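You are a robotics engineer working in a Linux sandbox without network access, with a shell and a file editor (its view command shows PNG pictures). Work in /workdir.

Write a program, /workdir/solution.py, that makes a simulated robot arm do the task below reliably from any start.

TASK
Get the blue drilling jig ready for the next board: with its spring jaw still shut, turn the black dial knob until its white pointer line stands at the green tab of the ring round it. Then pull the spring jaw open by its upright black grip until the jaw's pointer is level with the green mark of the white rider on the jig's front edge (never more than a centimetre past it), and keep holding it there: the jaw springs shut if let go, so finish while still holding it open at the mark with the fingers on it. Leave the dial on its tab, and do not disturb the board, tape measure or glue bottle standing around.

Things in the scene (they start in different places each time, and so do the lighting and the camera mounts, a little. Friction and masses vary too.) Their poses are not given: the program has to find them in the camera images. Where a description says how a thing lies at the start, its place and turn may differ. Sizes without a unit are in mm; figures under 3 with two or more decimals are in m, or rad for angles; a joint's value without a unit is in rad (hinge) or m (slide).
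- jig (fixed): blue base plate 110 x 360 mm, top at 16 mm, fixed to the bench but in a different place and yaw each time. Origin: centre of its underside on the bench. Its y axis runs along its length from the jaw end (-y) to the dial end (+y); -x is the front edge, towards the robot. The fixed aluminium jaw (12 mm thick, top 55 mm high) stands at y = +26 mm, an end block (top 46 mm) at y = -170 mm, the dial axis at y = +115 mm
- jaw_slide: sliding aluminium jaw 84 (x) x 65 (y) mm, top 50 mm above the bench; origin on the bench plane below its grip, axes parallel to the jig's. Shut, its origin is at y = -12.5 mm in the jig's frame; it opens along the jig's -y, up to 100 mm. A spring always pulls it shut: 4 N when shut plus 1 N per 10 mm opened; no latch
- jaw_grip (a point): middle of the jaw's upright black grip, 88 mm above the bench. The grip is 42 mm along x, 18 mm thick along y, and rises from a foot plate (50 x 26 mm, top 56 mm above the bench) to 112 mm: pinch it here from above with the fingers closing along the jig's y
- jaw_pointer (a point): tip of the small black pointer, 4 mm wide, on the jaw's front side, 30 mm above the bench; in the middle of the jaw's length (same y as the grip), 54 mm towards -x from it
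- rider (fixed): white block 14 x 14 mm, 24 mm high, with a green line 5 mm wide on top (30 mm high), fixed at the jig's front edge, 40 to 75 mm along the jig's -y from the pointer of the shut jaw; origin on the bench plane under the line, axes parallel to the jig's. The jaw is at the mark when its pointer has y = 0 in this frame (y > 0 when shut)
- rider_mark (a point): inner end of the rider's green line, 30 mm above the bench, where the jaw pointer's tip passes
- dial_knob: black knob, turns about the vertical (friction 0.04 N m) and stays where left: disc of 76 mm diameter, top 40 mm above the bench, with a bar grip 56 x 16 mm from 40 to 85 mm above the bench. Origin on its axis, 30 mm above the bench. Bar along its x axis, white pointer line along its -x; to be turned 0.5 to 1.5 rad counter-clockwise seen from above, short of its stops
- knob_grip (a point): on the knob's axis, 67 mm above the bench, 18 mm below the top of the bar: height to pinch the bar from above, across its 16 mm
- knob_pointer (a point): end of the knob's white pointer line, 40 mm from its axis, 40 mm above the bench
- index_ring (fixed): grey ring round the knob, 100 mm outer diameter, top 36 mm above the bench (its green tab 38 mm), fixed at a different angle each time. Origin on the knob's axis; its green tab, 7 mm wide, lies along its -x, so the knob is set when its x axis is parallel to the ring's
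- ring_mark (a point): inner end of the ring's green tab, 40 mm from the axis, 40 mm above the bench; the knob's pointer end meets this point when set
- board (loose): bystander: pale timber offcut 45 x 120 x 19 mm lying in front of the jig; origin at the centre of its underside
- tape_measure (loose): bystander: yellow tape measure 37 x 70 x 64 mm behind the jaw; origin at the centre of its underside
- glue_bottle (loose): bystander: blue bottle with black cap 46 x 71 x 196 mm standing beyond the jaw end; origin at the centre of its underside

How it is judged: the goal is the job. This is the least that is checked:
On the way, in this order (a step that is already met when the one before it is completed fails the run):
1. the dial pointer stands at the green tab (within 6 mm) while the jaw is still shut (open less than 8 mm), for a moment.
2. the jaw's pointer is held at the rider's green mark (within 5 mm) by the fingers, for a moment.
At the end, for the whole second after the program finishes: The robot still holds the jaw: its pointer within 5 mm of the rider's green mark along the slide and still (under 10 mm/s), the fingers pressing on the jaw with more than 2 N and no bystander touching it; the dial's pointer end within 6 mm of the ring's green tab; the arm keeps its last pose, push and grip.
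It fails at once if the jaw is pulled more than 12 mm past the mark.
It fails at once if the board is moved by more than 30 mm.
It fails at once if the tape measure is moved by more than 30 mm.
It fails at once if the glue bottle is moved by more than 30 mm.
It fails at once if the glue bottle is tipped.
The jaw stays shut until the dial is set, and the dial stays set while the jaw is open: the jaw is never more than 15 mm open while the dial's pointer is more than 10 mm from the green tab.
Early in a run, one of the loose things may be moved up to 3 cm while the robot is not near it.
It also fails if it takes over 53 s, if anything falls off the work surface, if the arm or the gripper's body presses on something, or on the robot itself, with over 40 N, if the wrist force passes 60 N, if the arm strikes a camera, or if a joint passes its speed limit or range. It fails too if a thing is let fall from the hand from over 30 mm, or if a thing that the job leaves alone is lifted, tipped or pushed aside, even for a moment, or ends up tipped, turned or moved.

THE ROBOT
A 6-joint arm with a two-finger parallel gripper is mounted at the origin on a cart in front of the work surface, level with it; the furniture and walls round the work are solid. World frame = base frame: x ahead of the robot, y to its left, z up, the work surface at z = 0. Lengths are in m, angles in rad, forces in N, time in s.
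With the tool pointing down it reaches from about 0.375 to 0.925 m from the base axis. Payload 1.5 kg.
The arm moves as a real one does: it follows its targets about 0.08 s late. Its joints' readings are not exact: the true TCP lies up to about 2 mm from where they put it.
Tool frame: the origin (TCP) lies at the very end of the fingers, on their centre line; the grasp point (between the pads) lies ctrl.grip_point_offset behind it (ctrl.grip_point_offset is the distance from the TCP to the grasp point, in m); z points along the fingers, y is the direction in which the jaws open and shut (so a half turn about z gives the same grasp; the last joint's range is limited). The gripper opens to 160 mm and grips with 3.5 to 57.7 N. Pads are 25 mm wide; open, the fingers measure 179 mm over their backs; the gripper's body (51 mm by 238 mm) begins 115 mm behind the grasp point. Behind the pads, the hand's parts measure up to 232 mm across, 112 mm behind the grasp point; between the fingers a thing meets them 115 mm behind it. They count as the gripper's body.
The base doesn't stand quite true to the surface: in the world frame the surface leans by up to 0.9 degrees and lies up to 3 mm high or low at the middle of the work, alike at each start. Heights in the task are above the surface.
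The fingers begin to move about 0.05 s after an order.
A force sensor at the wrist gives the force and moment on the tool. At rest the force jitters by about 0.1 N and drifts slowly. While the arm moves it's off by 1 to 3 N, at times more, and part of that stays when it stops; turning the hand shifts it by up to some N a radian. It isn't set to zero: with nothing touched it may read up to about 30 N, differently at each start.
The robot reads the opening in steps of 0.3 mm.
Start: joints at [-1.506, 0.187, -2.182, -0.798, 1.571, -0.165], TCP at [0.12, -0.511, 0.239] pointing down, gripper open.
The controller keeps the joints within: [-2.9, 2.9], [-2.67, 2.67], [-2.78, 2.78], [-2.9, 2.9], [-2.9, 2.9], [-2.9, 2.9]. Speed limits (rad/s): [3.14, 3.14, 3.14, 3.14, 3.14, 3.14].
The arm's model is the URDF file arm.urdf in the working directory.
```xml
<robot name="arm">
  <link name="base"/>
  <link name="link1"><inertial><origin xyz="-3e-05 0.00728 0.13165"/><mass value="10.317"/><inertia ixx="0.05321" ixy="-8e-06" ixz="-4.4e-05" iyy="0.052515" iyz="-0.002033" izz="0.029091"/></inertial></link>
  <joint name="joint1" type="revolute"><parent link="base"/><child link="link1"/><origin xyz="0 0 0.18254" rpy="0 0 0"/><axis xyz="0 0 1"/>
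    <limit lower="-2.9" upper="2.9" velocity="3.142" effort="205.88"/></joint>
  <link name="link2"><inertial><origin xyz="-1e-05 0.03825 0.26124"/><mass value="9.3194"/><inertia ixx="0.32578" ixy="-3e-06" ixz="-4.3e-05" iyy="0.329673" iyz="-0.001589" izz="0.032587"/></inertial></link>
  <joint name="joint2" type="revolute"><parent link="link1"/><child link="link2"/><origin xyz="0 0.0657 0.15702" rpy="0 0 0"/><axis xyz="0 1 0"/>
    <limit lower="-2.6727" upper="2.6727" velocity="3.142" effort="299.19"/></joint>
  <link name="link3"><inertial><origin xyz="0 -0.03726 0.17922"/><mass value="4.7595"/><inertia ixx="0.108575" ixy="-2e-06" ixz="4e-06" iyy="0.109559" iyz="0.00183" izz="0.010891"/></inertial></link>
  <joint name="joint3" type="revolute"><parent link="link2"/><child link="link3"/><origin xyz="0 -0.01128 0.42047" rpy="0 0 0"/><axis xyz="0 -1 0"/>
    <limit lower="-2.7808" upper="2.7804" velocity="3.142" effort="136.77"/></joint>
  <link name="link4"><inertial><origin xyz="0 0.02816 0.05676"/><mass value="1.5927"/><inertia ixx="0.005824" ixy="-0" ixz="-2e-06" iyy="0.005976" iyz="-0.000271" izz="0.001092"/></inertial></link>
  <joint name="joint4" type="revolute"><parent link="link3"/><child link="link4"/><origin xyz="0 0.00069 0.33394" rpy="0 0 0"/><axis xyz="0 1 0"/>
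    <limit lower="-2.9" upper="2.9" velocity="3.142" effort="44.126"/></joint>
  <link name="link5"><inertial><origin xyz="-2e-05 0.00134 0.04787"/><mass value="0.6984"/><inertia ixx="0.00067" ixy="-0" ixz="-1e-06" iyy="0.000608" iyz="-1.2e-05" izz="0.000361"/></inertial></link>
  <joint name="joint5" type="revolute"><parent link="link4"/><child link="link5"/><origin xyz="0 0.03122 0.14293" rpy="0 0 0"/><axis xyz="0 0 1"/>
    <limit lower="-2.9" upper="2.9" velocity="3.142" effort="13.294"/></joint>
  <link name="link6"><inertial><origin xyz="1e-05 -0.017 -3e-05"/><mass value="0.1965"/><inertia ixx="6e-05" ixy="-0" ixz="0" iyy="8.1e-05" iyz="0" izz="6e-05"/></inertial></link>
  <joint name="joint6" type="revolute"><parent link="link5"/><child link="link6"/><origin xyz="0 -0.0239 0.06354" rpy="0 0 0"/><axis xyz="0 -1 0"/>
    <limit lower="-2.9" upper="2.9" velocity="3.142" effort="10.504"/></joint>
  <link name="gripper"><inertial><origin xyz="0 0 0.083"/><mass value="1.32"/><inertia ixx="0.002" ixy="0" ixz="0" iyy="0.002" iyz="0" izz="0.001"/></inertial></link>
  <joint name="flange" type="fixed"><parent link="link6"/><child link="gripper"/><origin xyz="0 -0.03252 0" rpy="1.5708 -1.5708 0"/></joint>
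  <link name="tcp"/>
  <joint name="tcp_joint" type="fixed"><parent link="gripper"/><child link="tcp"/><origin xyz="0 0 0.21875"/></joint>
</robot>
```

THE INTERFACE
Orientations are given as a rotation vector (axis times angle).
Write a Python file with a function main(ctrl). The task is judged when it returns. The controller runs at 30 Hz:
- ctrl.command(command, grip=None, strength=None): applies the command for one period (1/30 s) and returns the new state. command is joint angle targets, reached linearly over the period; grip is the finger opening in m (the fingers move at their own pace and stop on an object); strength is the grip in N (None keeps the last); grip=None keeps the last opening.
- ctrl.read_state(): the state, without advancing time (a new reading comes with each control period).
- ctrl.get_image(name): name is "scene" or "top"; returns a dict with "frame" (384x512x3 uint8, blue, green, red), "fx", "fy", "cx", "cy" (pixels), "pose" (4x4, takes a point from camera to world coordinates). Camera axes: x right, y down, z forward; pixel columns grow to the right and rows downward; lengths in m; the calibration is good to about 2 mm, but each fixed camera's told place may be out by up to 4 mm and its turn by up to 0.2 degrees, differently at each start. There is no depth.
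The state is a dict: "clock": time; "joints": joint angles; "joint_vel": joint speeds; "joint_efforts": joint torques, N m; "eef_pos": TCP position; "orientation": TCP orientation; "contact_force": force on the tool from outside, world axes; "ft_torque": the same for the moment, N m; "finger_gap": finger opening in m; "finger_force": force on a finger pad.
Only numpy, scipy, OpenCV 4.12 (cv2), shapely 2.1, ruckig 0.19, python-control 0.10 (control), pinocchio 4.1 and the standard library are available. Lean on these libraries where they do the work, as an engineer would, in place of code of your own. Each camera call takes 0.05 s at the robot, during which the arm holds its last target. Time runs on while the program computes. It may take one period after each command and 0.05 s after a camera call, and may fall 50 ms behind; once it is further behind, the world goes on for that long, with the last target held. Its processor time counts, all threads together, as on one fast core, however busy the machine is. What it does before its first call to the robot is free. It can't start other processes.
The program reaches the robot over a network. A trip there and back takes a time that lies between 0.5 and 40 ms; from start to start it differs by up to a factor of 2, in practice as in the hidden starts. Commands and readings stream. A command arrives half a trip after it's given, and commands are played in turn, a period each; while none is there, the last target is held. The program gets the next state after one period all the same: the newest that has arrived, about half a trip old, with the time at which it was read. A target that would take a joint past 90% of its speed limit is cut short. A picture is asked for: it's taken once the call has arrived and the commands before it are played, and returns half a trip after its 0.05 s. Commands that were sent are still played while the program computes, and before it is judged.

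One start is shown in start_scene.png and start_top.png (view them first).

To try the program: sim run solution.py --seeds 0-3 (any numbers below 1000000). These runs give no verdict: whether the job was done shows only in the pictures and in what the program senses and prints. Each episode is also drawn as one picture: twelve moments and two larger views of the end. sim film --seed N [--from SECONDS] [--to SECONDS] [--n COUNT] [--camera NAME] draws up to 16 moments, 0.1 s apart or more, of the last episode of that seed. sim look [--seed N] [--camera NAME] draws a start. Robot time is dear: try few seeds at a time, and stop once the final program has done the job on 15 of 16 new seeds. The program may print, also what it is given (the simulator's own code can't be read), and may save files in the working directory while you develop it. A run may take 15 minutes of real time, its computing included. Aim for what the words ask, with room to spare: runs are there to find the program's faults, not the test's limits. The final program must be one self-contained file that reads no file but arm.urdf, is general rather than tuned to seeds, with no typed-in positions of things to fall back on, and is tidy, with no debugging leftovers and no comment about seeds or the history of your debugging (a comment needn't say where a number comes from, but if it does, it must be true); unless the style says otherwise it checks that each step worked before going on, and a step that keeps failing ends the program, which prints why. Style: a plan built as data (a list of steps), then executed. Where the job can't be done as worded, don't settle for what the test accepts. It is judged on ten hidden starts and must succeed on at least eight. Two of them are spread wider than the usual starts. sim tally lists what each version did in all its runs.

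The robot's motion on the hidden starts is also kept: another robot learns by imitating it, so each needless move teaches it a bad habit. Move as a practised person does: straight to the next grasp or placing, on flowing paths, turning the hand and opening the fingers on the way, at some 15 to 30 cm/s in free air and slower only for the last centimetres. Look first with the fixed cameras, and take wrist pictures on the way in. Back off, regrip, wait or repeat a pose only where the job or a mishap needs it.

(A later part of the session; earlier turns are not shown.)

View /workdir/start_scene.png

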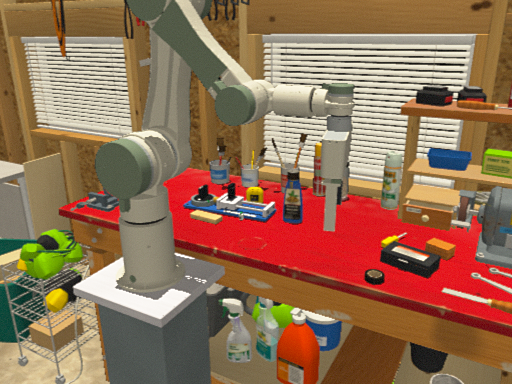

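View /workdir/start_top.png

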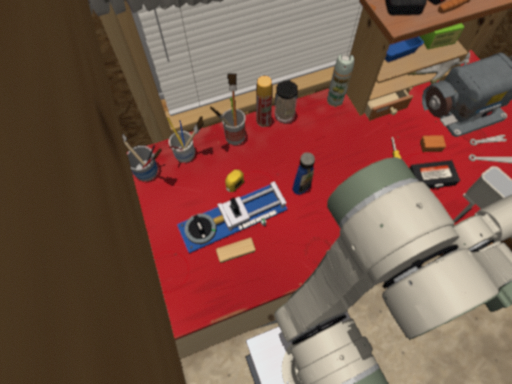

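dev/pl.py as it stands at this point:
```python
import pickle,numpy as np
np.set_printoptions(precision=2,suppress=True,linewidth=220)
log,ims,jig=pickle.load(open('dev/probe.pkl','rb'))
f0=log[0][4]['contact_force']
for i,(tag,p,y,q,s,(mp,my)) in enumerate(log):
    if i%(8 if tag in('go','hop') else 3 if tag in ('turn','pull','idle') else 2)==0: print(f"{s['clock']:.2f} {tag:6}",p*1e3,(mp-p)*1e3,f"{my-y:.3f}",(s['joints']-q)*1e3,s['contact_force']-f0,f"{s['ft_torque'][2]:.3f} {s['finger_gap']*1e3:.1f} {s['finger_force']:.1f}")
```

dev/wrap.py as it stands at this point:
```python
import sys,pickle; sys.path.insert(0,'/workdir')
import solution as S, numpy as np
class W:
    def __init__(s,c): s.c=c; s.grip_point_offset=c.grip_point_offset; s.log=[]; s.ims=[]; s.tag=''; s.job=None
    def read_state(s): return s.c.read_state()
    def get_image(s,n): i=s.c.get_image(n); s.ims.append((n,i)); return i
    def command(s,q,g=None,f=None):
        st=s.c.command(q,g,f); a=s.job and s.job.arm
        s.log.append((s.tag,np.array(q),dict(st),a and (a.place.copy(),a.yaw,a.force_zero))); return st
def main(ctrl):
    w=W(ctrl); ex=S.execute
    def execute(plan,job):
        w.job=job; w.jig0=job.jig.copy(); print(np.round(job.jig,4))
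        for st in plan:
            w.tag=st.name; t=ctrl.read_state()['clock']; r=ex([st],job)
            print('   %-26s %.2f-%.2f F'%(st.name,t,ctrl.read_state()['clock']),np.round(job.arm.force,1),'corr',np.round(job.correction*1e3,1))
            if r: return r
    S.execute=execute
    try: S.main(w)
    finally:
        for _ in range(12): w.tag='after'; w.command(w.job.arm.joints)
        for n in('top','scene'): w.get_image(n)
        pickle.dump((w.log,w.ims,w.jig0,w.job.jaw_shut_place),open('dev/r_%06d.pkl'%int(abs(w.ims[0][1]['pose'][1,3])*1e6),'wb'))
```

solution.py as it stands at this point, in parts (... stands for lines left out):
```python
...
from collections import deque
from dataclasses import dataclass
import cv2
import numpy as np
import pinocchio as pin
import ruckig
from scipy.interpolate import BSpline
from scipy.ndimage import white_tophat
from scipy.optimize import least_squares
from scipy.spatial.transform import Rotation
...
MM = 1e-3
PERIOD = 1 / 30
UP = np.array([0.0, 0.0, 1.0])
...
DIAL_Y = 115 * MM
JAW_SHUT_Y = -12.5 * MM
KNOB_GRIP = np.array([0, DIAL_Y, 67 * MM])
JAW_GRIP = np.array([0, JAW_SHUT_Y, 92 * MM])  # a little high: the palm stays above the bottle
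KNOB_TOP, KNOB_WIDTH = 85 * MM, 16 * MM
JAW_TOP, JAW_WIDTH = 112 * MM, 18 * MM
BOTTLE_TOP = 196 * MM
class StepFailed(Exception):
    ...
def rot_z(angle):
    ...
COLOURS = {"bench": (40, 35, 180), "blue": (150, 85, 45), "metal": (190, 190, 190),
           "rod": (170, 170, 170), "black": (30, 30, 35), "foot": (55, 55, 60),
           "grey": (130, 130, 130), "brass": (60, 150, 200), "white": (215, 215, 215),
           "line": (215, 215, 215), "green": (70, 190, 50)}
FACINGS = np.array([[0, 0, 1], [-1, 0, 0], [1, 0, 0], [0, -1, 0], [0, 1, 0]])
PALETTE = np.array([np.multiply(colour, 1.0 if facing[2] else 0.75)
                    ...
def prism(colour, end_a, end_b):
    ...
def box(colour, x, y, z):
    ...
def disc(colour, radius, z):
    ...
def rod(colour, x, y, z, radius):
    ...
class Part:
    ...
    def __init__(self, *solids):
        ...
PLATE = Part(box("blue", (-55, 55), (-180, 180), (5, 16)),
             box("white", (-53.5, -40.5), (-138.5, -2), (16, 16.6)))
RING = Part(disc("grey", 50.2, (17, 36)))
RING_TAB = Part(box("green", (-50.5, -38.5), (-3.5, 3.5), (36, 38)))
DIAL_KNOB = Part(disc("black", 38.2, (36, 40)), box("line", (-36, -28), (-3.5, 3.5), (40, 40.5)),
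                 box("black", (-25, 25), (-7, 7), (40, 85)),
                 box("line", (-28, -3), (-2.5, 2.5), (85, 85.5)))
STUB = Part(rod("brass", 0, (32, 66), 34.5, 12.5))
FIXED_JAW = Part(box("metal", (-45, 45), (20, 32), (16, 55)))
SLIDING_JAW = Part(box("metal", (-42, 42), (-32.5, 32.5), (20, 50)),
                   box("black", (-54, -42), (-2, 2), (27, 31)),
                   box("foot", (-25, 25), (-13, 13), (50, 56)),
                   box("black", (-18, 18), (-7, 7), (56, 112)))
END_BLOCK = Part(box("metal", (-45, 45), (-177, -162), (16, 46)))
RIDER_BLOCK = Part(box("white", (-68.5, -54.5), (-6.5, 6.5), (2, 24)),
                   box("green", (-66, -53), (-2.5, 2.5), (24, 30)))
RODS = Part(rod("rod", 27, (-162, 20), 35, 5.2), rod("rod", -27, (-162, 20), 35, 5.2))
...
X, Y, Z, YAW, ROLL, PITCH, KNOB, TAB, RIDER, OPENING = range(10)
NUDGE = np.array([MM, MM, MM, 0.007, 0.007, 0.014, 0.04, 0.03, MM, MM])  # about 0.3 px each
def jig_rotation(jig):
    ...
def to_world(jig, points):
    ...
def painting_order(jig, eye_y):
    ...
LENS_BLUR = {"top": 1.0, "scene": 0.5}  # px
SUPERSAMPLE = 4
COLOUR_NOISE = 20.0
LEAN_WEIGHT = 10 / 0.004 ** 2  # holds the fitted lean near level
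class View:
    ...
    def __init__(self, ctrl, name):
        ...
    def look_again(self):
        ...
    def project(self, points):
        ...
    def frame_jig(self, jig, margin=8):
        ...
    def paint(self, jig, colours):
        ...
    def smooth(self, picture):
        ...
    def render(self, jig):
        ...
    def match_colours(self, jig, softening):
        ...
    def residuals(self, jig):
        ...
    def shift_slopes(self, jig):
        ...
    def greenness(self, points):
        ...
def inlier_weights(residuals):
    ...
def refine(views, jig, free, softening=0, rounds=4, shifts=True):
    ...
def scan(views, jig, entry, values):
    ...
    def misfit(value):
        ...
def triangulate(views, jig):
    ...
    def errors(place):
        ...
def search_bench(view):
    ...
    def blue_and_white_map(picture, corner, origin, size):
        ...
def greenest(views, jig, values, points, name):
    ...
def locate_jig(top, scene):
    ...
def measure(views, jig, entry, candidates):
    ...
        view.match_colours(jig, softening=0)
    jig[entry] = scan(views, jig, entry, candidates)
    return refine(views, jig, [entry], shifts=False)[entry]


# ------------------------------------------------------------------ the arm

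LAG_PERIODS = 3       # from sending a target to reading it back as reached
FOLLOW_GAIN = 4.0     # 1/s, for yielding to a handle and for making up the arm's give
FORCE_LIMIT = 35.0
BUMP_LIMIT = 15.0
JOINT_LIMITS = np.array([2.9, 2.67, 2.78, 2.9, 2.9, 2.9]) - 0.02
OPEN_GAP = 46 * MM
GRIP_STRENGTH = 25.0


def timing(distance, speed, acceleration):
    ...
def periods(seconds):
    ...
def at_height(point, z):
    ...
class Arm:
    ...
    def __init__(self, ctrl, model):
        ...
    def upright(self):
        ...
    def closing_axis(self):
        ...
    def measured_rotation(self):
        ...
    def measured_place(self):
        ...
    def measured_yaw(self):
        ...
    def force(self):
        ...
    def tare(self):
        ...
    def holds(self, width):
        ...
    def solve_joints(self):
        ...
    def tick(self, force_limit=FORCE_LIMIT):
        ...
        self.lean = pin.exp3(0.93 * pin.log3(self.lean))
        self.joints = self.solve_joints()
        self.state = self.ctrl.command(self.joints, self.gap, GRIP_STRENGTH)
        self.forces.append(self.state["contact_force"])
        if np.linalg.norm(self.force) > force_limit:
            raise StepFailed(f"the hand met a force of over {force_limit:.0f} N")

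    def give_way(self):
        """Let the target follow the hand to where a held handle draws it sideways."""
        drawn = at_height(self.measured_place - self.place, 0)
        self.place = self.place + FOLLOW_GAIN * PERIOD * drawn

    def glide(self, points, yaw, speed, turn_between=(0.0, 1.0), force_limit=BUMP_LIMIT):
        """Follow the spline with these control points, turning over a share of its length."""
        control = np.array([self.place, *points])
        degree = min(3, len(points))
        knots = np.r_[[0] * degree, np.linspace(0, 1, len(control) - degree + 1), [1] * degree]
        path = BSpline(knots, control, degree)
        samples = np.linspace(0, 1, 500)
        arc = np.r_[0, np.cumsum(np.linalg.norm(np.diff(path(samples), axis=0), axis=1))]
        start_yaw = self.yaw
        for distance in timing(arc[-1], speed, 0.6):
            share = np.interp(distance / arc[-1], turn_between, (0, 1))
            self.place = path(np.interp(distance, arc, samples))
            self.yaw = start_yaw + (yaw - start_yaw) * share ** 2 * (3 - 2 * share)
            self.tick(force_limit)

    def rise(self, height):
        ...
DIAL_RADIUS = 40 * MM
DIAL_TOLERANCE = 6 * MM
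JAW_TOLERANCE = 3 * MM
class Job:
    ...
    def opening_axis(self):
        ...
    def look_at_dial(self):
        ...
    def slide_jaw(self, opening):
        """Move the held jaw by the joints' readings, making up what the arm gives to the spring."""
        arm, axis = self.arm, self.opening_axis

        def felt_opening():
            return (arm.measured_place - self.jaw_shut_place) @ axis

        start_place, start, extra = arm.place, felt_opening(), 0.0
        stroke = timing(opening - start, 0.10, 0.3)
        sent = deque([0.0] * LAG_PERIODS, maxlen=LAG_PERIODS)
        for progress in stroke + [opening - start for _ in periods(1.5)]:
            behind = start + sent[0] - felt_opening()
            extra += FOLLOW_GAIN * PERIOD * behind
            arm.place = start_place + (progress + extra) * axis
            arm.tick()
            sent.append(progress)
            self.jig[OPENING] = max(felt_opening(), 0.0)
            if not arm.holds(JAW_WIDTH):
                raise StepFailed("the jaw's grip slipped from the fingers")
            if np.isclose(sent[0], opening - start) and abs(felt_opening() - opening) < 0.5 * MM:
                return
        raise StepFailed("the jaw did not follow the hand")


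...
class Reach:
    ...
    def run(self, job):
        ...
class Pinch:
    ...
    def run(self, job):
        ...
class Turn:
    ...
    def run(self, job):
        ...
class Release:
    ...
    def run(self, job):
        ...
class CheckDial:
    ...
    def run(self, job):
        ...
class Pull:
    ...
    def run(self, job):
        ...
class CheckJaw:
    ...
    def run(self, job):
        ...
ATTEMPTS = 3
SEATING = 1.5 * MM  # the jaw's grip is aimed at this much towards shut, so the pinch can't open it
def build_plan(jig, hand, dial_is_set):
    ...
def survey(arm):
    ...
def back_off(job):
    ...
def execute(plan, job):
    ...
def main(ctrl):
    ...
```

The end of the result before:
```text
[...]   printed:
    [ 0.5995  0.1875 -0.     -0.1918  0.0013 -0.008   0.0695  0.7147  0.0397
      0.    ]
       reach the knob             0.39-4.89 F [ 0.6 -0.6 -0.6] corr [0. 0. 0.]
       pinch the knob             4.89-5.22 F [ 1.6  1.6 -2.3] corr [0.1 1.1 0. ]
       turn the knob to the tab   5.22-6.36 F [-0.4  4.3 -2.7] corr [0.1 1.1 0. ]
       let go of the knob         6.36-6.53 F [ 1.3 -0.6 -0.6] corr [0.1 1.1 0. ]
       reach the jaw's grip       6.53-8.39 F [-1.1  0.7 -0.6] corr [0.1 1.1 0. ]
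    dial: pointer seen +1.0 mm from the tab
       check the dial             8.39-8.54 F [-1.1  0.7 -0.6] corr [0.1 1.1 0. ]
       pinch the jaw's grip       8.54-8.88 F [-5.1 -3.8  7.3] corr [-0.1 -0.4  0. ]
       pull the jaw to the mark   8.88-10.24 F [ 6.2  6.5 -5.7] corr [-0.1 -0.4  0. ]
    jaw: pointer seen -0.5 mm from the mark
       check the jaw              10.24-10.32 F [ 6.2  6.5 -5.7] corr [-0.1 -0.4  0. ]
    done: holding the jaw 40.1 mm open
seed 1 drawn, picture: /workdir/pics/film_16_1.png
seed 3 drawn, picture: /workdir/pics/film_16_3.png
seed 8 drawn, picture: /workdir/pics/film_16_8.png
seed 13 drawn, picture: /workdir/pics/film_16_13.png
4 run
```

```bash
cd /workdir; ls dev/r_*; cat > dev/pl.py <<'E'
import sys,pickle,numpy as np,glob; sys.path.insert(0,'.')
from solution import *
np.set_printoptions(precision=2,suppress=True,linewidth=220,sign=' ',floatmode='fixed')
for f in sys.argv[2:]:
  log,ims,jig,shut=pickle.load(open(f,'rb')); R=rot_z(jig[YAW]); print(f,jig[:4])
  for i,(tag,q,s,(p,y,f0)) in enumerate(log):
    if any(k in tag for k in sys.argv[1].split(',')) and i%3==0:
        M=pin.exp3(s['orientation']); mp=s['eef_pos']-.0115*M[:,2]
        print(f"{s['clock']:.2f} {tag[:5]}",(p-jig[:3])@R*1e3,(mp-jig[:3])@R*1e3,(s['joints']-q)*1e3,(s['contact_force']-f0)@R,s['ft_torque']@R,f"{s['finger_gap']*1e3:.1f}")
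E
python dev/pl.py "pinch the jaw,pull,after" dev/r_191520.pkl dev/r_172943.pkl dev/r_164380.pkl 2>&1 || true;python dev/pl.py "pinch the jaw,pull,after" dev/r_18007*.pkl
```

```text
dev/r_164380.pkl
dev/r_172943.pkl
dev/r_180076.pkl
dev/r_186517.pkl
Traceback (most recent call last):
  File "/workdir/dev/pl.py", line 5, in <module>
    log,ims,jig,shut=pickle.load(open(f,'rb')); R=rot_z(jig[YAW]); print(f,jig[:4])
                                 ~~~~^^^^^^^^
FileNotFoundError: [Errno 2] No such file or directory: 'dev/r_191520.pkl'
dev/r_180076.pkl [ 0.55  0.10 -0.00  0.36]
8.40 pinch [ -0.54 -12.75  92.00] [ -0.13 -13.34  92.89] [-0.86 -1.53  0.43  0.42  0.27 -0.14] [ 0.77 -1.19  0.37] [ 0.01  0.09 -0.12] 46.0
8.50 pinch [ -0.54 -12.75  92.00] [ -0.05 -13.28  92.98] [-0.69 -1.64  0.43  0.25  0.22 -0.10] [ 0.07 -0.04  0.14] [ 0.02  0.06 -0.12] 40.2
8.60 pinch [ -0.54 -12.75  92.00] [ -0.16 -13.10  92.91] [-0.41 -1.63  0.20  0.28  0.14 -0.06] [-0.11  0.19  0.02] [ 0.01  0.07 -0.11] 22.5
8.70 pinch [ -0.49 -13.11  92.00] [ -0.33 -14.20  93.01] [-0.11 -1.63 -0.09 -0.65 -3.42  2.07] [ 0.03 -2.36 -0.13] [-0.45  0.06 -0.26] 18.1
8.80 pull  [ -0.47 -13.56  92.00] [ -0.31 -14.21  92.99] [ 0.52 -1.60 -0.52 -1.24 -3.21  2.57] [-3.65 -0.97  6.60] [-0.08  0.99 -0.28] 18.1
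8.90 pull  [ -0.47 -15.69  92.00] [ -0.31 -14.21  92.98] [ 4.13 -1.93 -1.92 -2.36 -3.19  5.65] [-4.68 -0.54  8.61] [-0.00  1.25 -0.34] 18.1
9.00 pull  [ -0.47 -21.28  92.01] [ -0.28 -14.28  92.97] [11.75 -3.04 -5.85 -5.02  0.41 12.15] [-8.11  4.22 13.74] [ 0.86  2.03 -0.44] 18.1
9.10 pull  [ -0.47 -31.10  92.01] [ -0.27 -17.98  92.97] [ 20.67  -4.47 -10.43  -7.86   3.06  19.87] [-8.56  6.59 14.40] [ 1.20  2.06 -0.53] 18.1
9.20 pull  [ -0.47 -43.14  92.02] [ -0.22 -27.24  92.98] [ 24.83  -5.34 -13.05  -9.42   3.52  23.68] [-9.35  7.69 16.58] [ 1.43  2.36 -0.53] 18.1
9.30 pull  [ -0.47 -55.04  92.02] [ -0.17 -39.24  93.00] [ 24.12  -5.66 -13.85  -9.86   3.97  23.32] [-10.08   8.44  17.56] [ 1.65  2.57 -0.48] 18.1
9.40 pull  [ -0.47 -66.07  92.02] [ -0.12 -51.14  93.02] [ 22.17  -5.79 -13.92  -9.76   4.55  21.57] [-11.41   9.38  18.39] [ 1.88  2.75 -0.45] 18.1
9.50 pull  [ -0.47 -76.41  92.03] [ -0.08 -62.01  93.04] [ 20.77  -5.97 -14.09  -9.63   5.16  20.09] [-12.12  10.19  19.97] [ 2.13  2.94 -0.43] 18.1
9.60 pull  [ -0.47 -85.38  92.03] [ -0.03 -72.09  93.05] [ 18.56  -5.95 -13.51  -8.93   5.65  17.73] [-12.78  11.45  21.80] [ 2.35  3.11 -0.43] 18.1
9.70 pull  [ -0.47 -91.49  92.03] [  0.00 -81.07  93.06] [ 13.90  -5.27 -10.99  -7.05   5.76  13.26] [-13.13  11.47  22.89] [ 2.51  3.26 -0.41] 18.1
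9.80 pull  [ -0.47 -94.17  92.04] [  0.02 -87.40  93.08] [ 8.21 -4.23 -7.39 -4.57  5.72  7.83] [-13.70  11.50  23.41] [ 2.56  3.31 -0.39] 18.1
9.90 pull  [ -0.47 -94.06  92.04] [  0.04 -90.24  93.09] [ 3.69 -3.32 -4.32 -2.46  5.67  3.38] [-13.55  11.74  22.73] [ 2.55  3.30 -0.39] 18.1
10.00 pull  [ -0.47 -93.07  92.03] [  0.03 -90.42  93.09] [ 2.09 -2.95 -3.06 -1.57  5.22  1.56] [-13.06  11.40  22.01] [ 2.41  3.21 -0.41] 18.1
10.10 pull  [ -0.47 -92.12  92.03] [  0.04 -90.36  93.09] [ 0.93 -2.65 -2.04 -0.86  4.78  0.77] [-13.65  11.05  22.70] [ 2.37  3.36 -0.40] 18.1
10.20 pull  [ -0.47 -91.27  92.03] [  0.04 -89.66  93.08] [ 0.83 -2.60 -1.76 -0.52  4.50  0.79] [-14.29  11.02  25.02] [ 2.39  3.53 -0.38] 18.1
10.30 pull  [ -0.47 -90.71  92.03] [  0.04 -88.96  93.07] [ 1.19 -2.56 -1.99 -0.96  4.18  1.19] [-15.10  10.85  26.38] [ 2.43  3.73 -0.38] 18.1
10.40 pull  [ -0.47 -90.40  92.03] [  0.04 -88.50  93.07] [ 1.53 -2.55 -2.23 -1.33  3.95  1.56] [-15.41  10.97  26.96] [ 2.44  3.81 -0.38] 18.1
10.57 after [ -0.47 -90.40  92.03] [  0.04 -88.14  93.07] [ 2.03 -2.68 -2.58 -1.53  4.05  2.06] [-15.46  11.09  27.03] [ 2.46  3.80 -0.38] 18.1
10.68 after [ -0.47 -90.40  92.03] [  0.03 -88.14  93.07] [ 2.04 -2.67 -2.58 -1.52  4.03  2.08] [-15.40  11.08  26.98] [ 2.45  3.80 -0.38] 18.1
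10.78 after [ -0.47 -90.40  92.03] [  0.04 -88.14  93.07] [ 2.05 -2.68 -2.58 -1.53  4.04  2.08] [-15.38  11.02  26.92] [ 2.44  3.80 -0.38] 18.1
10.88 after [ -0.47 -90.40  92.03] [  0.04 -88.14  93.07] [ 2.04 -2.68 -2.59 -1.53  4.04  2.08] [-15.38  11.10  26.96] [ 2.45  3.80 -0.38] 18.1
```

```bash
cd /workdir; python - <<'E'
s=open('solution.py').read()
def rep(a,b):
    global s
    assert s.count(a)==1,a
    s=s.replace(a,b)
rep('''    def give_way(self):
        """Let the target follow the hand to where a held handle draws it sideways."""
        drawn = at_height(self.measured_place - self.place, 0)
        self.place = self.place + FOLLOW_GAIN * PERIOD * drawn
''','''    def give_way(self, firm_axis=np.zeros(3)):
        """Let the target follow the hand to where a held handle draws it, except along an axis."""
        drawn = self.measured_place - self.place
        self.place = self.place + YIELD_GAIN * PERIOD * (drawn - (drawn @ firm_axis) * firm_axis)
''')
rep('''FOLLOW_GAIN = 4.0     # 1/s, for yielding to a handle and for making up the arm's give
''','''YIELD_GAIN = 10.0     # 1/s, at which the target follows a held handle
TRIM_GAIN = 4.0       # 1/s, at which what is left of a pull is made up
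SPRING_GIVE = 2 * MM  # about how far the arm bends under the jaw's spring
''')
a=s.index("        start_place, start, extra"); b=s.index("            self.jig[OPENING] = max(felt")
s=s[:a]+'''        bent = (arm.place - arm.measured_place) @ axis
        stroke = timing(opening - felt_opening() + SPRING_GIVE - bent, 0.10, 0.3)
        moves = np.diff(stroke, prepend=0.0)
        for tick in range(len(moves) + len(periods(1.5))):
            settling = tick >= len(moves) + LAG_PERIODS - 1
            if tick < len(moves):
                arm.place = arm.place + moves[tick] * axis
            elif settling:
                arm.place = arm.place + TRIM_GAIN * PERIOD * (opening - felt_opening()) * axis
            arm.give_way(firm_axis=axis)
            arm.tick()
'''+s[b:]
rep("if np.isclose(sent[0], opening - start) and abs(felt_opening() - opening) < 0.5 * MM:","if settling and abs(felt_opening() - opening) < 0.7 * MM:")
open('solution.py','w').write(s)
E
sim run dev/wrap.py --seeds 1,13;  python dev/pl.py "pinch,turn,pull,after" dev/r_18007*.pkl
```

```text
seed 1: ran (12.33 s, 0.28 s of it while the program computed)
  peaks (forces smoothed over 0.04 s; joint_speed as a share of its limit): {'wrist_N': 24.4, 'joint_speed': 0.38}
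  printed:
    [ 5.475e-01  9.680e-02 -6.000e-04  3.580e-01  1.400e-03 -4.800e-03
     -4.660e-02  8.779e-01  7.380e-02  0.000e+00]
       reach the knob             0.42-4.48 F [ 0.2  2.1 -0.8] corr [0. 0. 0.]
       pinch the knob             4.48-4.82 F [ 2.3 -3.  -1. ] corr [ 0.5 -1.7  0. ]
       turn the knob to the tab   4.82-6.18 F [ 2.7  1.4 -6.2] corr [ 0.5 -1.7  0. ]
       let go of the knob         6.18-6.35 F [-1.9  1.1 -0.7] corr [ 0.5 -1.7  0. ]
       reach the jaw's grip       6.35-8.22 F [ 1.7 -1.  -0.2] corr [ 0.5 -1.7  0. ]
    dial: pointer seen -0.4 mm from the tab
       check the dial             8.22-8.37 F [ 1.7 -1.  -0.2] corr [ 0.5 -1.7  0. ]
       pinch the jaw's grip       8.37-8.70 F [-0.2 -1.6  1.8] corr [ 1.1 -3.1  0. ]
       pull the jaw to the mark   8.70-10.40 F [-14.8   7.1  18. ] corr [ 1.1 -3.1  0. ]
    jaw: pointer seen -0.7 mm from the mark
       check the jaw              10.40-10.47 F [-14.8   7.1  18. ] corr [ 1.1 -3.1  0. ]
    done: holding the jaw 73.3 mm open
seed 13: ran (12.11 s, 0.26 s of it while the program computed)
  peaks (forces smoothed over 0.04 s; joint_speed as a share of its limit): {'wrist_N': 11.27, 'joint_speed': 0.36}
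  printed:
    [ 0.5995  0.1875 -0.     -0.1918  0.0013 -0.008   0.0695  0.7147  0.0397
      0.    ]
       reach the knob             0.39-4.89 F [ 0.6 -0.6 -0.6] corr [0. 0. 0.]
       pinch the knob             4.89-5.22 F [ 1.6  1.6 -2.3] corr [0.1 1.1 0. ]
       turn the knob to the tab   5.22-6.36 F [ 1.7  4.1 -5. ] corr [0.1 1.1 0. ]
       let go of the knob         6.36-6.53 F [ 0.8 -0.5 -0.4] corr [0.1 1.1 0. ]
       reach the jaw's grip       6.53-8.39 F [-0.7  0.6 -0.7] corr [0.1 1.1 0. ]
    dial: pointer seen +1.0 mm from the tab
       check the dial             8.39-8.54 F [-0.7  0.6 -0.7] corr [0.1 1.1 0. ]
       pinch the jaw's grip       8.54-8.88 F [-5.  -3.8  7.1] corr [-0.1 -0.4  0. ]
       pull the jaw to the mark   8.88-10.18 F [ 5.9  7.5 -5.7] corr [-0.1 -0.4  0. ]
    jaw: pointer seen -0.7 mm from the mark
       check the jaw              10.18-10.25 F [ 5.9  7.5 -5.7] corr [-0.1 -0.4  0. ]
    done: holding the jaw 39.0 mm open
seed 1 drawn, picture: /workdir/pics/film_18_1.png
seed 13 drawn, picture: /workdir/pics/film_18_13.png
2 run
dev/r_180076.pkl [ 0.55  0.10 -0.00  0.36]
4.55 pinch [ -0.33 115.03  66.95] [   0.28  116.27   67.20] [ 2.25 -0.05  1.37  0.72  0.35  0.15] [ 0.31 -0.10  0.84] [ 0.00  0.07 -0.11] 46.0
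4.65 pinch [ -0.33 115.03  66.95] [   0.39  115.97   67.60] [ 1.80 -0.78  0.98  0.15  0.22  0.14] [-0.35 -0.12 -0.28] [ 0.02  0.08 -0.12] 34.8
4.75 pinch [ -0.33 115.03  66.95] [   0.17  113.20   67.74] [ 0.80 -0.97  0.89 -0.07 -8.26  1.16] [ -0.62 -13.35  -0.96] [-1.13  0.22 -0.24] 16.0
4.85 turn  [   0.13  113.57   67.58] [   0.24  113.22   67.73] [ 2.29  0.69 -0.50 -3.16 -5.93  2.75] [ 1.72 -3.26 -1.99] [-0.84 -0.34 -0.12] 16.0
4.95 turn  [   0.22  113.29   67.69] [   0.25  113.13   67.76] [ 0.54  0.41 -0.62 -2.20 -1.68  7.84] [ 2.67 -1.59 -4.64] [-0.48 -0.71 -0.13] 16.0
5.05 turn  [   0.24  113.17   67.74] [   0.24  113.11   67.76] [ 0.12  0.29 -0.50 -1.52 -0.48 28.76] [ 3.69 -0.94 -5.36] [-0.44 -1.04 -0.15] 16.0
5.15 turn  [   0.25  113.12   67.75] [   0.26  113.09   67.76] [ 0.14  0.24 -0.34 -1.11 -0.41 57.53] [ 3.93 -0.98 -5.26] [-0.45 -1.07 -0.16] 16.0
5.25 turn  [   0.25  113.09   67.76] [   0.26  113.05   67.76] [ 0.18  0.25 -0.31 -1.06 -0.49 87.58] [ 3.93 -0.50 -6.33] [-0.49 -1.11 -0.17] 16.0
5.35 turn  [   0.26  113.05   67.76] [   0.29  113.02   67.78] [  0.21   0.25  -0.27  -1.08  -0.53 111.41] [ 3.69 -1.29 -5.77] [-0.51 -1.18 -0.17] 16.0
5.45 turn  [   0.29  113.01   67.77] [   0.32  112.97   67.78] [  0.22   0.28  -0.31  -1.20  -0.61 120.18] [ 4.14 -0.72 -6.43] [-0.54 -1.21 -0.17] 16.0
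5.55 turn  [   0.32  112.97   67.78] [   0.36  112.92   67.80] [  0.25   0.30  -0.33  -1.28  -0.65 121.36] [ 4.39 -0.75 -6.25] [-0.56 -1.27 -0.16] 16.0
5.65 turn  [   0.36  112.92   67.79] [   0.39  112.87   67.80] [  0.26   0.33  -0.32  -1.29  -0.69 120.74] [ 4.17 -0.32 -6.96] [-0.59 -1.27 -0.15] 16.0
5.75 turn  [   0.39  112.87   67.80] [   0.43  112.83   67.81] [  0.28   0.34  -0.32  -1.31  -0.71 110.08] [ 4.09  0.55 -6.87] [-0.61 -1.33 -0.14] 16.0
5.85 turn  [   0.43  112.83   67.81] [   0.47  112.80   67.81] [ 0.29  0.34 -0.33 -1.33 -0.71 85.00] [ 3.37  0.04 -6.56] [-0.61 -1.31 -0.13] 16.0
5.95 turn  [   0.47  112.80   67.81] [   0.50  112.77   67.82] [ 0.30  0.34 -0.33 -1.32 -0.69 55.25] [ 3.02  0.36 -6.99] [-0.62 -1.37 -0.11] 16.0
6.05 turn  [   0.50  112.78   67.82] [   0.52  112.76   67.82] [ 0.29  0.33 -0.36 -1.34 -0.66 25.71] [ 3.25 -0.11 -6.22] [-0.61 -1.33 -0.11] 16.0
6.15 turn  [   0.52  112.77   67.82] [   0.53  112.76   67.82] [ 0.29  0.29 -0.32 -1.16 -0.63  5.96] [ 2.97  0.35 -6.23] [-0.59 -1.29 -0.11] 16.0
8.40 pinch [ -0.54 -12.75  92.00] [ -0.05 -13.42  93.14] [-0.84 -1.99  0.42  0.43  0.06 -0.14] [ 0.85 -1.61  0.35] [ 0.01  0.09 -0.12] 46.0
8.50 pinch [ -0.54 -12.75  92.00] [  0.03 -13.35  93.22] [-0.69 -2.09  0.41  0.28  0.09 -0.10] [ 0.06 -0.07  0.11] [ 0.01  0.06 -0.12] 40.2
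8.60 pinch [ -0.54 -12.75  92.00] [ -0.12 -13.11  92.95] [-0.40 -1.68  0.25  0.28  0.13 -0.06] [-0.04  0.24  0.01] [ 0.01  0.07 -0.11] 22.5
8.70 pinch [ -0.40 -13.56  92.54] [ -0.31 -14.20  92.98] [ 0.61 -0.10 -0.71 -2.90 -3.43  2.75] [-0.43 -2.31  0.92] [-0.45  0.16 -0.26] 18.1
8.80 pull  [ -0.32 -14.07  92.89] [ -0.30 -14.20  92.97] [ 1.21  0.71 -1.25 -4.09 -2.97  2.84] [-1.96 -1.73  4.27] [-0.30  0.56 -0.31] 18.1
8.90 pull  [ -0.31 -16.16  92.95] [ -0.30 -14.21  92.97] [ 4.40  0.20 -2.10 -3.68 -2.27  5.22] [-1.94 -1.56  5.03] [-0.40  0.50 -0.40] 18.1
9.00 pull  [ -0.29 -21.16  92.96] [ -0.26 -14.29  92.94] [10.48 -1.16 -4.97 -4.06  2.38 10.26] [-7.11  4.49 12.19] [ 0.67  1.64 -0.47] 18.1
9.10 pull  [ -0.27 -29.07  92.95] [ -0.25 -17.53  92.95] [16.79 -2.57 -8.17 -5.05  5.42 15.43] [-5.57  6.09  9.42] [ 0.92  1.22 -0.51] 18.1
9.20 pull  [ -0.25 -38.77  92.96] [ -0.23 -24.65  92.96] [ 20.26  -3.53 -10.19  -5.44   6.80  18.47] [-4.32  7.10  7.76] [ 1.03  1.01 -0.51] 18.1
9.30 pull  [ -0.22 -48.77  92.97] [ -0.19 -34.20  92.97] [ 20.52  -3.91 -11.20  -5.94   7.29  18.87] [-5.36  7.91  9.24] [ 1.26  1.32 -0.48] 18.1
9.40 pull  [ -0.18 -58.77  92.98] [ -0.14 -44.05  92.98] [ 20.22  -4.26 -11.99  -6.22   7.89  18.58] [-7.15  8.96 10.79] [ 1.51  1.63 -0.45] 18.1
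9.50 pull  [ -0.14 -68.75  92.99] [ -0.09 -53.80  92.99] [ 20.06  -4.65 -12.84  -6.47   8.42  18.28] [-8.08  9.60 12.57] [ 1.75  1.88 -0.44] 18.1
9.60 pull  [ -0.09 -77.99  93.00] [ -0.05 -63.52  93.00] [ 18.82  -4.86 -12.99  -6.19   8.85  16.90] [-9.21 10.90 14.93] [ 2.00  2.17 -0.43] 18.1
9.70 pull  [ -0.05 -84.85  93.01] [ -0.01 -72.73  93.00] [ 14.85  -4.42 -11.20  -4.72   9.00  13.08] [-9.68 10.73 16.03] [ 2.16  2.35 -0.40] 18.1
9.80 pull  [ -0.01 -88.73  93.02] [  0.02 -79.81  93.02] [ 9.77 -3.60 -8.30 -2.63  8.92  8.29] [-10.61  10.86  17.09] [ 2.25  2.49 -0.38] 18.1
9.90 pull  [  0.01 -89.94  93.02] [  0.04 -83.81  93.03] [ 5.43 -2.81 -5.55 -0.65  8.86  4.04] [-10.78  11.27  16.73] [ 2.27  2.55 -0.38] 18.1
10.00 pull  [  0.03 -90.01  93.03] [  0.04 -85.01  93.03] [ 3.68 -2.50 -4.38  0.31  8.84  2.12] [-10.79  11.47  16.87] [ 2.30  2.58 -0.40] 18.1
10.10 pull  [  0.04 -90.81  93.03] [  0.04 -85.03  93.03] [ 4.93 -2.75 -5.16 -0.19  8.72  3.12] [-10.71  11.40  16.73] [ 2.24  2.55 -0.42] 18.1
10.20 pull  [  0.04 -92.00  93.03] [  0.05 -85.25  93.02] [ 6.21 -3.14 -5.97 -0.31  9.18  3.80] [-11.29  12.28  18.08] [ 2.45  2.73 -0.43] 18.1
10.30 pull  [  0.05 -92.94  93.02] [  0.05 -86.53  93.02] [ 5.74 -3.05 -5.66 -0.13  9.01  3.44] [-11.17  11.66  17.78] [ 2.42  2.71 -0.42] 18.1
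10.40 pull  [  0.05 -93.38  93.03] [  0.06 -87.54  93.03] [ 4.88 -2.87 -5.11  0.22  8.97  2.69] [-11.37  11.92  17.96] [ 2.42  2.74 -0.41] 18.1
10.57 after [  0.05 -93.38  93.03] [  0.06 -88.06  93.03] [ 4.12 -2.72 -4.59  0.57  8.91  1.93] [-11.32  11.95  17.94] [ 2.40  2.72 -0.42] 18.1
10.68 after [  0.05 -93.38  93.03] [  0.05 -88.06  93.02] [ 4.10 -2.71 -4.59  0.58  8.93  1.92] [-11.27  11.96  17.94] [ 2.41  2.72 -0.41] 18.1
10.78 after [  0.05 -93.38  93.03] [  0.06 -88.05  93.03] [ 4.11 -2.72 -4.58  0.57  8.94  1.92] [-11.24  11.90  17.88] [ 2.40  2.72 -0.42] 18.1
10.88 after [  0.05 -93.38  93.03] [  0.06 -88.06  93.03] [ 4.11 -2.72 -4.59  0.57  8.93  1.92] [-11.22  11.97  17.88] [ 2.40  2.72 -0.41] 18.1
```

```bash
cd /workdir; python - <<'E'
s=open('solution.py').read()
def rep(a,b):
    global s
    assert s.count(a)==1,a
    s=s.replace(a,b)
a=s.index("    def give_way(self"); b=s.index("    def glide(")
s=s[:a]+'''    def give_way(self):
        """Let the target follow the hand to where a held handle draws it."""
        self.place = self.place + FOLLOW_GAIN * PERIOD * (self.measured_place - self.place)

    def ease_across(self, axis):
        """Yield to the part of the wrist force that lies across an axis."""
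        self.place = self.place + ADMITTANCE * PERIOD * (self.force - (self.force @ axis) * axis)

'''+s[b:]
a=s.index("LAG_PERIODS = 3"); b=s.index("FORCE_LIMIT =")
s=s[:a]+'''LAG_PERIODS = 4        # from choosing a target to reading it back as reached
FOLLOW_GAIN = 10.0     # 1/s, at which the target follows a held handle
TRIM_GAIN = 4.0        # 1/s, at which the arm's bending under the spring is made up
ADMITTANCE = 0.3 * MM  # m/s per N
'''+s[b:]
a=s.index("        bent = (arm.place"); b=s.index("            self.jig[OPENING] = max(felt")
s=s[:a]+'''        start = felt_opening()
        stroke = [start + progress for progress in timing(opening - start, 0.10, 0.3)]
        sent = deque([start] * LAG_PERIODS, maxlen=LAG_PERIODS)
        for target in stroke + [opening for _ in periods(1.5)]:
            trim = TRIM_GAIN * PERIOD * (sent[0] - felt_opening())
            arm.place = arm.place + (target - sent[-1] + trim) * axis
            sent.append(target)
            arm.ease_across(axis)
            arm.tick()
'''+s[b:]
rep("if settling and abs(felt_opening() - opening) < 0.7 * MM:","if np.isclose(sent[0], opening) and abs(felt_opening() - opening) < 0.7 * MM:")
open('solution.py','w').write(s)
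E
sim run dev/wrap.py --seeds 1,11;  python dev/pl.py "pull,after" dev/r_18007*.pkl dev/r_177685.pkl
```

```text
seed 1: ran (11.97 s, 0.28 s of it while the program computed)
  peaks (forces smoothed over 0.04 s; joint_speed as a share of its limit): {'wrist_N': 13.81, 'joint_speed': 0.38}
  printed:
    [ 5.475e-01  9.680e-02 -6.000e-04  3.580e-01  1.400e-03 -4.800e-03
     -4.660e-02  8.779e-01  7.380e-02  0.000e+00]
       reach the knob             0.42-4.48 F [ 0.2  2.1 -0.8] corr [0. 0. 0.]
       pinch the knob             4.48-4.82 F [ 2.3 -3.  -1. ] corr [ 0.5 -1.7  0. ]
       turn the knob to the tab   4.82-6.18 F [ 2.7  1.4 -6.2] corr [ 0.5 -1.7  0. ]
       let go of the knob         6.18-6.35 F [-1.9  1.1 -0.7] corr [ 0.5 -1.7  0. ]
       reach the jaw's grip       6.35-8.22 F [ 1.7 -1.  -0.2] corr [ 0.5 -1.7  0. ]
    dial: pointer seen -0.4 mm from the tab
       check the dial             8.22-8.37 F [ 1.7 -1.  -0.2] corr [ 0.5 -1.7  0. ]
       pinch the jaw's grip       8.37-8.70 F [-0.2 -1.6  1.8] corr [ 1.1 -3.1  0. ]
       pull the jaw to the mark   8.70-10.03 F [-4.1 11.1  2.5] corr [ 1.1 -3.1  0. ]
    jaw: pointer seen -0.9 mm from the mark
       check the jaw              10.03-10.11 F [-4.1 11.1  2.5] corr [ 1.1 -3.1  0. ]
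    done: holding the jaw 73.2 mm open
seed 11: ran (11.87 s, 0.26 s of it while the program computed)
  peaks (forces smoothed over 0.04 s; joint_speed as a share of its limit): {'wrist_N': 23.46, 'joint_speed': 0.38}
  printed:
    [ 5.839e-01  1.018e-01 -1.200e-03 -3.777e-01  2.000e-04 -2.800e-03
     -1.069e-01  7.733e-01  5.210e-02  0.000e+00]
       reach the knob             0.39-4.62 F [ 0.3  0.1 -0.6] corr [0. 0. 0.]
       pinch the knob             4.62-4.96 F [ 13.5  10.2 -14.3] corr [2.4 4.5 0. ]
       turn the knob to the tab   4.96-6.29 F [ 0.4 -0.3 -1.9] corr [2.4 4.5 0. ]
       let go of the knob         6.29-6.46 F [ 0.3  0.6 -0.1] corr [2.4 4.5 0. ]
       reach the jaw's grip       6.46-8.29 F [-0.1 -0.8 -0.7] corr [2.4 4.5 0. ]
    dial: pointer seen +5.8 mm from the tab
       check the dial             8.29-8.43 F [-0.1 -0.8 -0.7] corr [2.4 4.5 0. ]
       pinch the jaw's grip       8.43-8.76 F [-4.5 -3.   5.1] corr [1.8 3.  0. ]
       pull the jaw to the mark   8.76-9.96 F [ 4.1  9.  -0.1] corr [1.8 3.  0. ]
    jaw: pointer seen -0.9 mm from the mark
       check the jaw              9.96-10.03 F [ 4.1  9.  -0.1] corr [1.8 3.  0. ]
    done: holding the jaw 51.5 mm open
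seed 1 drawn, picture: /workdir/pics/film_20_1.png
seed 11 drawn, picture: /workdir/pics/film_20_11.png
2 run
dev/r_180076.pkl [ 0.55  0.10 -0.00  0.36]
8.80 pull  [ -0.40 -14.07  92.75] [ -0.30 -14.20  92.97] [ 1.26  0.39 -1.00 -3.55 -2.97  2.88] [-2.07 -1.69  4.23] [-0.29  0.59 -0.32] 18.1
8.90 pull  [ -0.46 -16.17  92.88] [ -0.30 -14.21  92.96] [ 4.49  0.26 -1.90 -3.85 -2.21  5.29] [-2.33 -1.40  6.07] [-0.35  0.61 -0.40] 18.1
9.00 pull  [ -0.54 -21.48  93.06] [ -0.26 -14.29  92.95] [11.16 -0.57 -4.86 -4.98  2.44 10.99] [-6.35  4.33 11.69] [ 0.65  1.48 -0.47] 18.1
9.10 pull  [ -0.70 -30.66  93.39] [ -0.26 -17.58  92.95] [19.33 -1.19 -8.36 -6.87  6.07 17.82] [-4.31  6.32  8.77] [ 0.93  0.94 -0.52] 18.1
9.20 pull  [ -0.83 -41.99  93.66] [ -0.26 -25.23  92.98] [ 23.66  -1.99 -10.67  -6.96   9.54  21.42] [ 0.90  7.33  0.92] [ 0.97 -0.25 -0.52] 18.1
9.30 pull  [ -0.82 -53.61  93.71] [ -0.22 -35.82  92.99] [ 24.02  -2.80 -12.03  -6.71  11.71  21.74] [ 1.92  8.42 -0.39] [ 1.21 -0.38 -0.49] 18.1
9.40 pull  [ -0.77 -64.76  93.70] [ -0.17 -47.28  93.00] [ 22.89  -3.21 -12.71  -6.76  12.34  20.73] [ 0.13  9.13  1.01] [ 1.42 -0.11 -0.47] 18.1
9.50 pull  [ -0.76 -75.30  93.75] [ -0.12 -58.29  93.01] [ 21.65  -3.34 -13.02  -6.76  12.73  19.47] [-1.73 10.00  4.25] [ 1.73  0.38 -0.45] 18.1
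9.60 pull  [ -0.81 -84.41  93.88] [ -0.07 -68.52  93.02] [ 19.36  -3.01 -12.35  -6.12  13.39  17.09] [-2.45 11.18  6.14] [ 1.94  0.57 -0.45] 18.1
9.70 pull  [ -0.89 -90.79  94.06] [ -0.04 -77.38  93.03] [14.95 -2.09 -9.96 -4.28 14.26 12.79] [-1.85 11.01  5.73] [ 2.06  0.49 -0.43] 18.1
9.80 pull  [ -0.94 -94.15  94.23] [ -0.03 -83.58  93.04] [10.07 -1.00 -6.92 -1.92 15.21  7.97] [-1.32 11.08  4.68] [ 2.11  0.27 -0.42] 18.1
9.90 pull  [ -0.98 -95.12  94.36] [ -0.01 -86.75  93.06] [ 6.36 -0.11 -4.39  0.07 15.89  4.18] [-0.39 11.49  2.87] [ 2.09  0.07 -0.43] 18.1
10.00 pull  [ -0.99 -95.34  94.46] [ -0.02 -87.40  93.05] [ 5.42  0.16 -3.71  0.88 16.51  2.84] [  0.03  11.88   2.53] [ 2.16 -0.01 -0.45] 18.1
10.18 after [ -0.99 -95.42  94.48] [ -0.02 -87.41  93.05] [ 5.53  0.16 -3.60  1.19 16.49  2.51] [-0.14 11.94  3.01] [ 2.16  0.02 -0.47] 18.1
10.28 after [ -0.99 -95.42  94.48] [ -0.02 -87.42  93.05] [ 5.53  0.16 -3.60  1.19 16.49  2.48] [-0.12 11.90  2.87] [ 2.15  0.01 -0.46] 18.1
10.38 after [ -0.99 -95.42  94.48] [ -0.02 -87.42  93.05] [ 5.53  0.16 -3.60  1.19 16.49  2.49] [-0.08 11.95  2.96] [ 2.16  0.02 -0.47] 18.1
10.47 after [ -0.99 -95.42  94.48] [ -0.01 -87.42  93.05] [ 5.52  0.15 -3.60  1.19 16.50  2.48] [-0.14 11.90  2.95] [ 2.15  0.01 -0.46] 18.1
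dev/r_177685.pkl [ 0.58  0.10 -0.00 -0.38]
8.86 pull  [ 0.95 -7.48 92.78] [ 1.26 -7.61 92.76] [ 1.18  0.69  0.11 -1.69 -3.50  2.92] [-2.94 -4.64  5.65] [-0.98  0.67 -0.22] 18.1
8.96 pull  [ 0.87 -9.58 92.93] [ 1.25 -7.63 92.78] [ 4.09  2.10  3.59  0.42 -2.73  5.35] [-1.00 -3.03  2.91] [-0.66  0.12 -0.26] 18.1
9.06 pull  [  0.86 -14.88  93.00] [ 1.16 -7.81 92.86] [  9.69   4.47  10.41   4.26   3.08   9.50] [ 8.38  6.05 -9.27] [ 1.10 -2.27 -0.33] 18.1
9.16 pull  [  1.08 -23.72  92.74] [  1.18 -12.82  92.84] [ 15.62   5.38  15.41   8.17   4.09  15.08] [ 8.17  6.25 -9.42] [ 1.13 -2.18 -0.35] 18.1
9.26 pull  [  1.33 -34.25  92.44] [  1.22 -20.96  92.82] [ 18.96   5.44  17.36   9.52   6.16  17.94] [ 5.93  7.05 -6.75] [ 1.22 -1.72 -0.36] 18.1
9.36 pull  [  1.52 -44.88  92.22] [  1.25 -30.77  92.78] [ 19.58   4.95  16.87   9.11   8.58  18.53] [ 4.20  8.17 -4.88] [ 1.39 -1.33 -0.37] 18.1
9.46 pull  [  1.65 -54.03  92.06] [  1.27 -40.76  92.72] [ 17.57   3.95  14.36   7.47  10.60  16.65] [ 3.92  9.15 -4.18] [ 1.57 -1.14 -0.37] 18.1
9.56 pull  [  1.76 -60.33  91.93] [  1.30 -49.40  92.67] [ 13.15   2.54  10.15   4.63  12.05  12.39] [ 2.31  8.79 -2.14] [ 1.64 -0.77 -0.35] 18.1
9.66 pull  [  1.83 -63.58  91.86] [  1.33 -55.25  92.64] [  8.34   1.28   6.00   1.67  13.03   7.57] [ 1.60  9.41 -0.77] [ 1.66 -0.52 -0.33] 18.1
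9.76 pull  [  1.87 -64.61  91.83] [  1.33 -58.15  92.62] [ 4.95  0.51  3.17 -0.41 13.53  4.05] [ 0.40  9.66  0.06] [ 1.68 -0.37 -0.34] 18.1
9.86 pull  [  1.88 -65.01  91.83] [  1.34 -58.91  92.62] [ 4.25  0.38  2.53 -1.00 13.74  3.01] [ 0.40  9.93  0.03] [ 1.71 -0.37 -0.34] 18.1
9.96 pull  [  1.90 -65.32  91.83] [  1.33 -59.10  92.61] [ 4.44  0.44  2.58 -1.07 13.82  2.91] [ 0.56 10.00 -0.13] [ 1.72 -0.40 -0.38] 18.1
10.12 after [  1.90 -65.32  91.83] [  1.34 -59.33  92.62] [ 4.06  0.35  2.24 -1.37 13.76  2.45] [ 0.44  9.96 -0.10] [ 1.72 -0.40 -0.38] 18.1
10.22 after [  1.90 -65.32  91.83] [  1.34 -59.34  92.62] [ 4.05  0.35  2.24 -1.36 13.77  2.44] [ 0.57  9.86 -0.08] [ 1.72 -0.39 -0.38] 18.1
10.32 after [  1.90 -65.32  91.83] [  1.34 -59.34  92.62] [ 4.05  0.35  2.24 -1.36 13.78  2.44] [ 0.52  9.97 -0.12] [ 1.71 -0.39 -0.38] 18.1
10.43 after [  1.90 -65.32  91.83] [  1.34 -59.34  92.62] [ 4.05  0.35  2.24 -1.37 13.77  2.44] [ 0.60  9.89 -0.23] [ 1.72 -0.39 -0.38] 18.1
```

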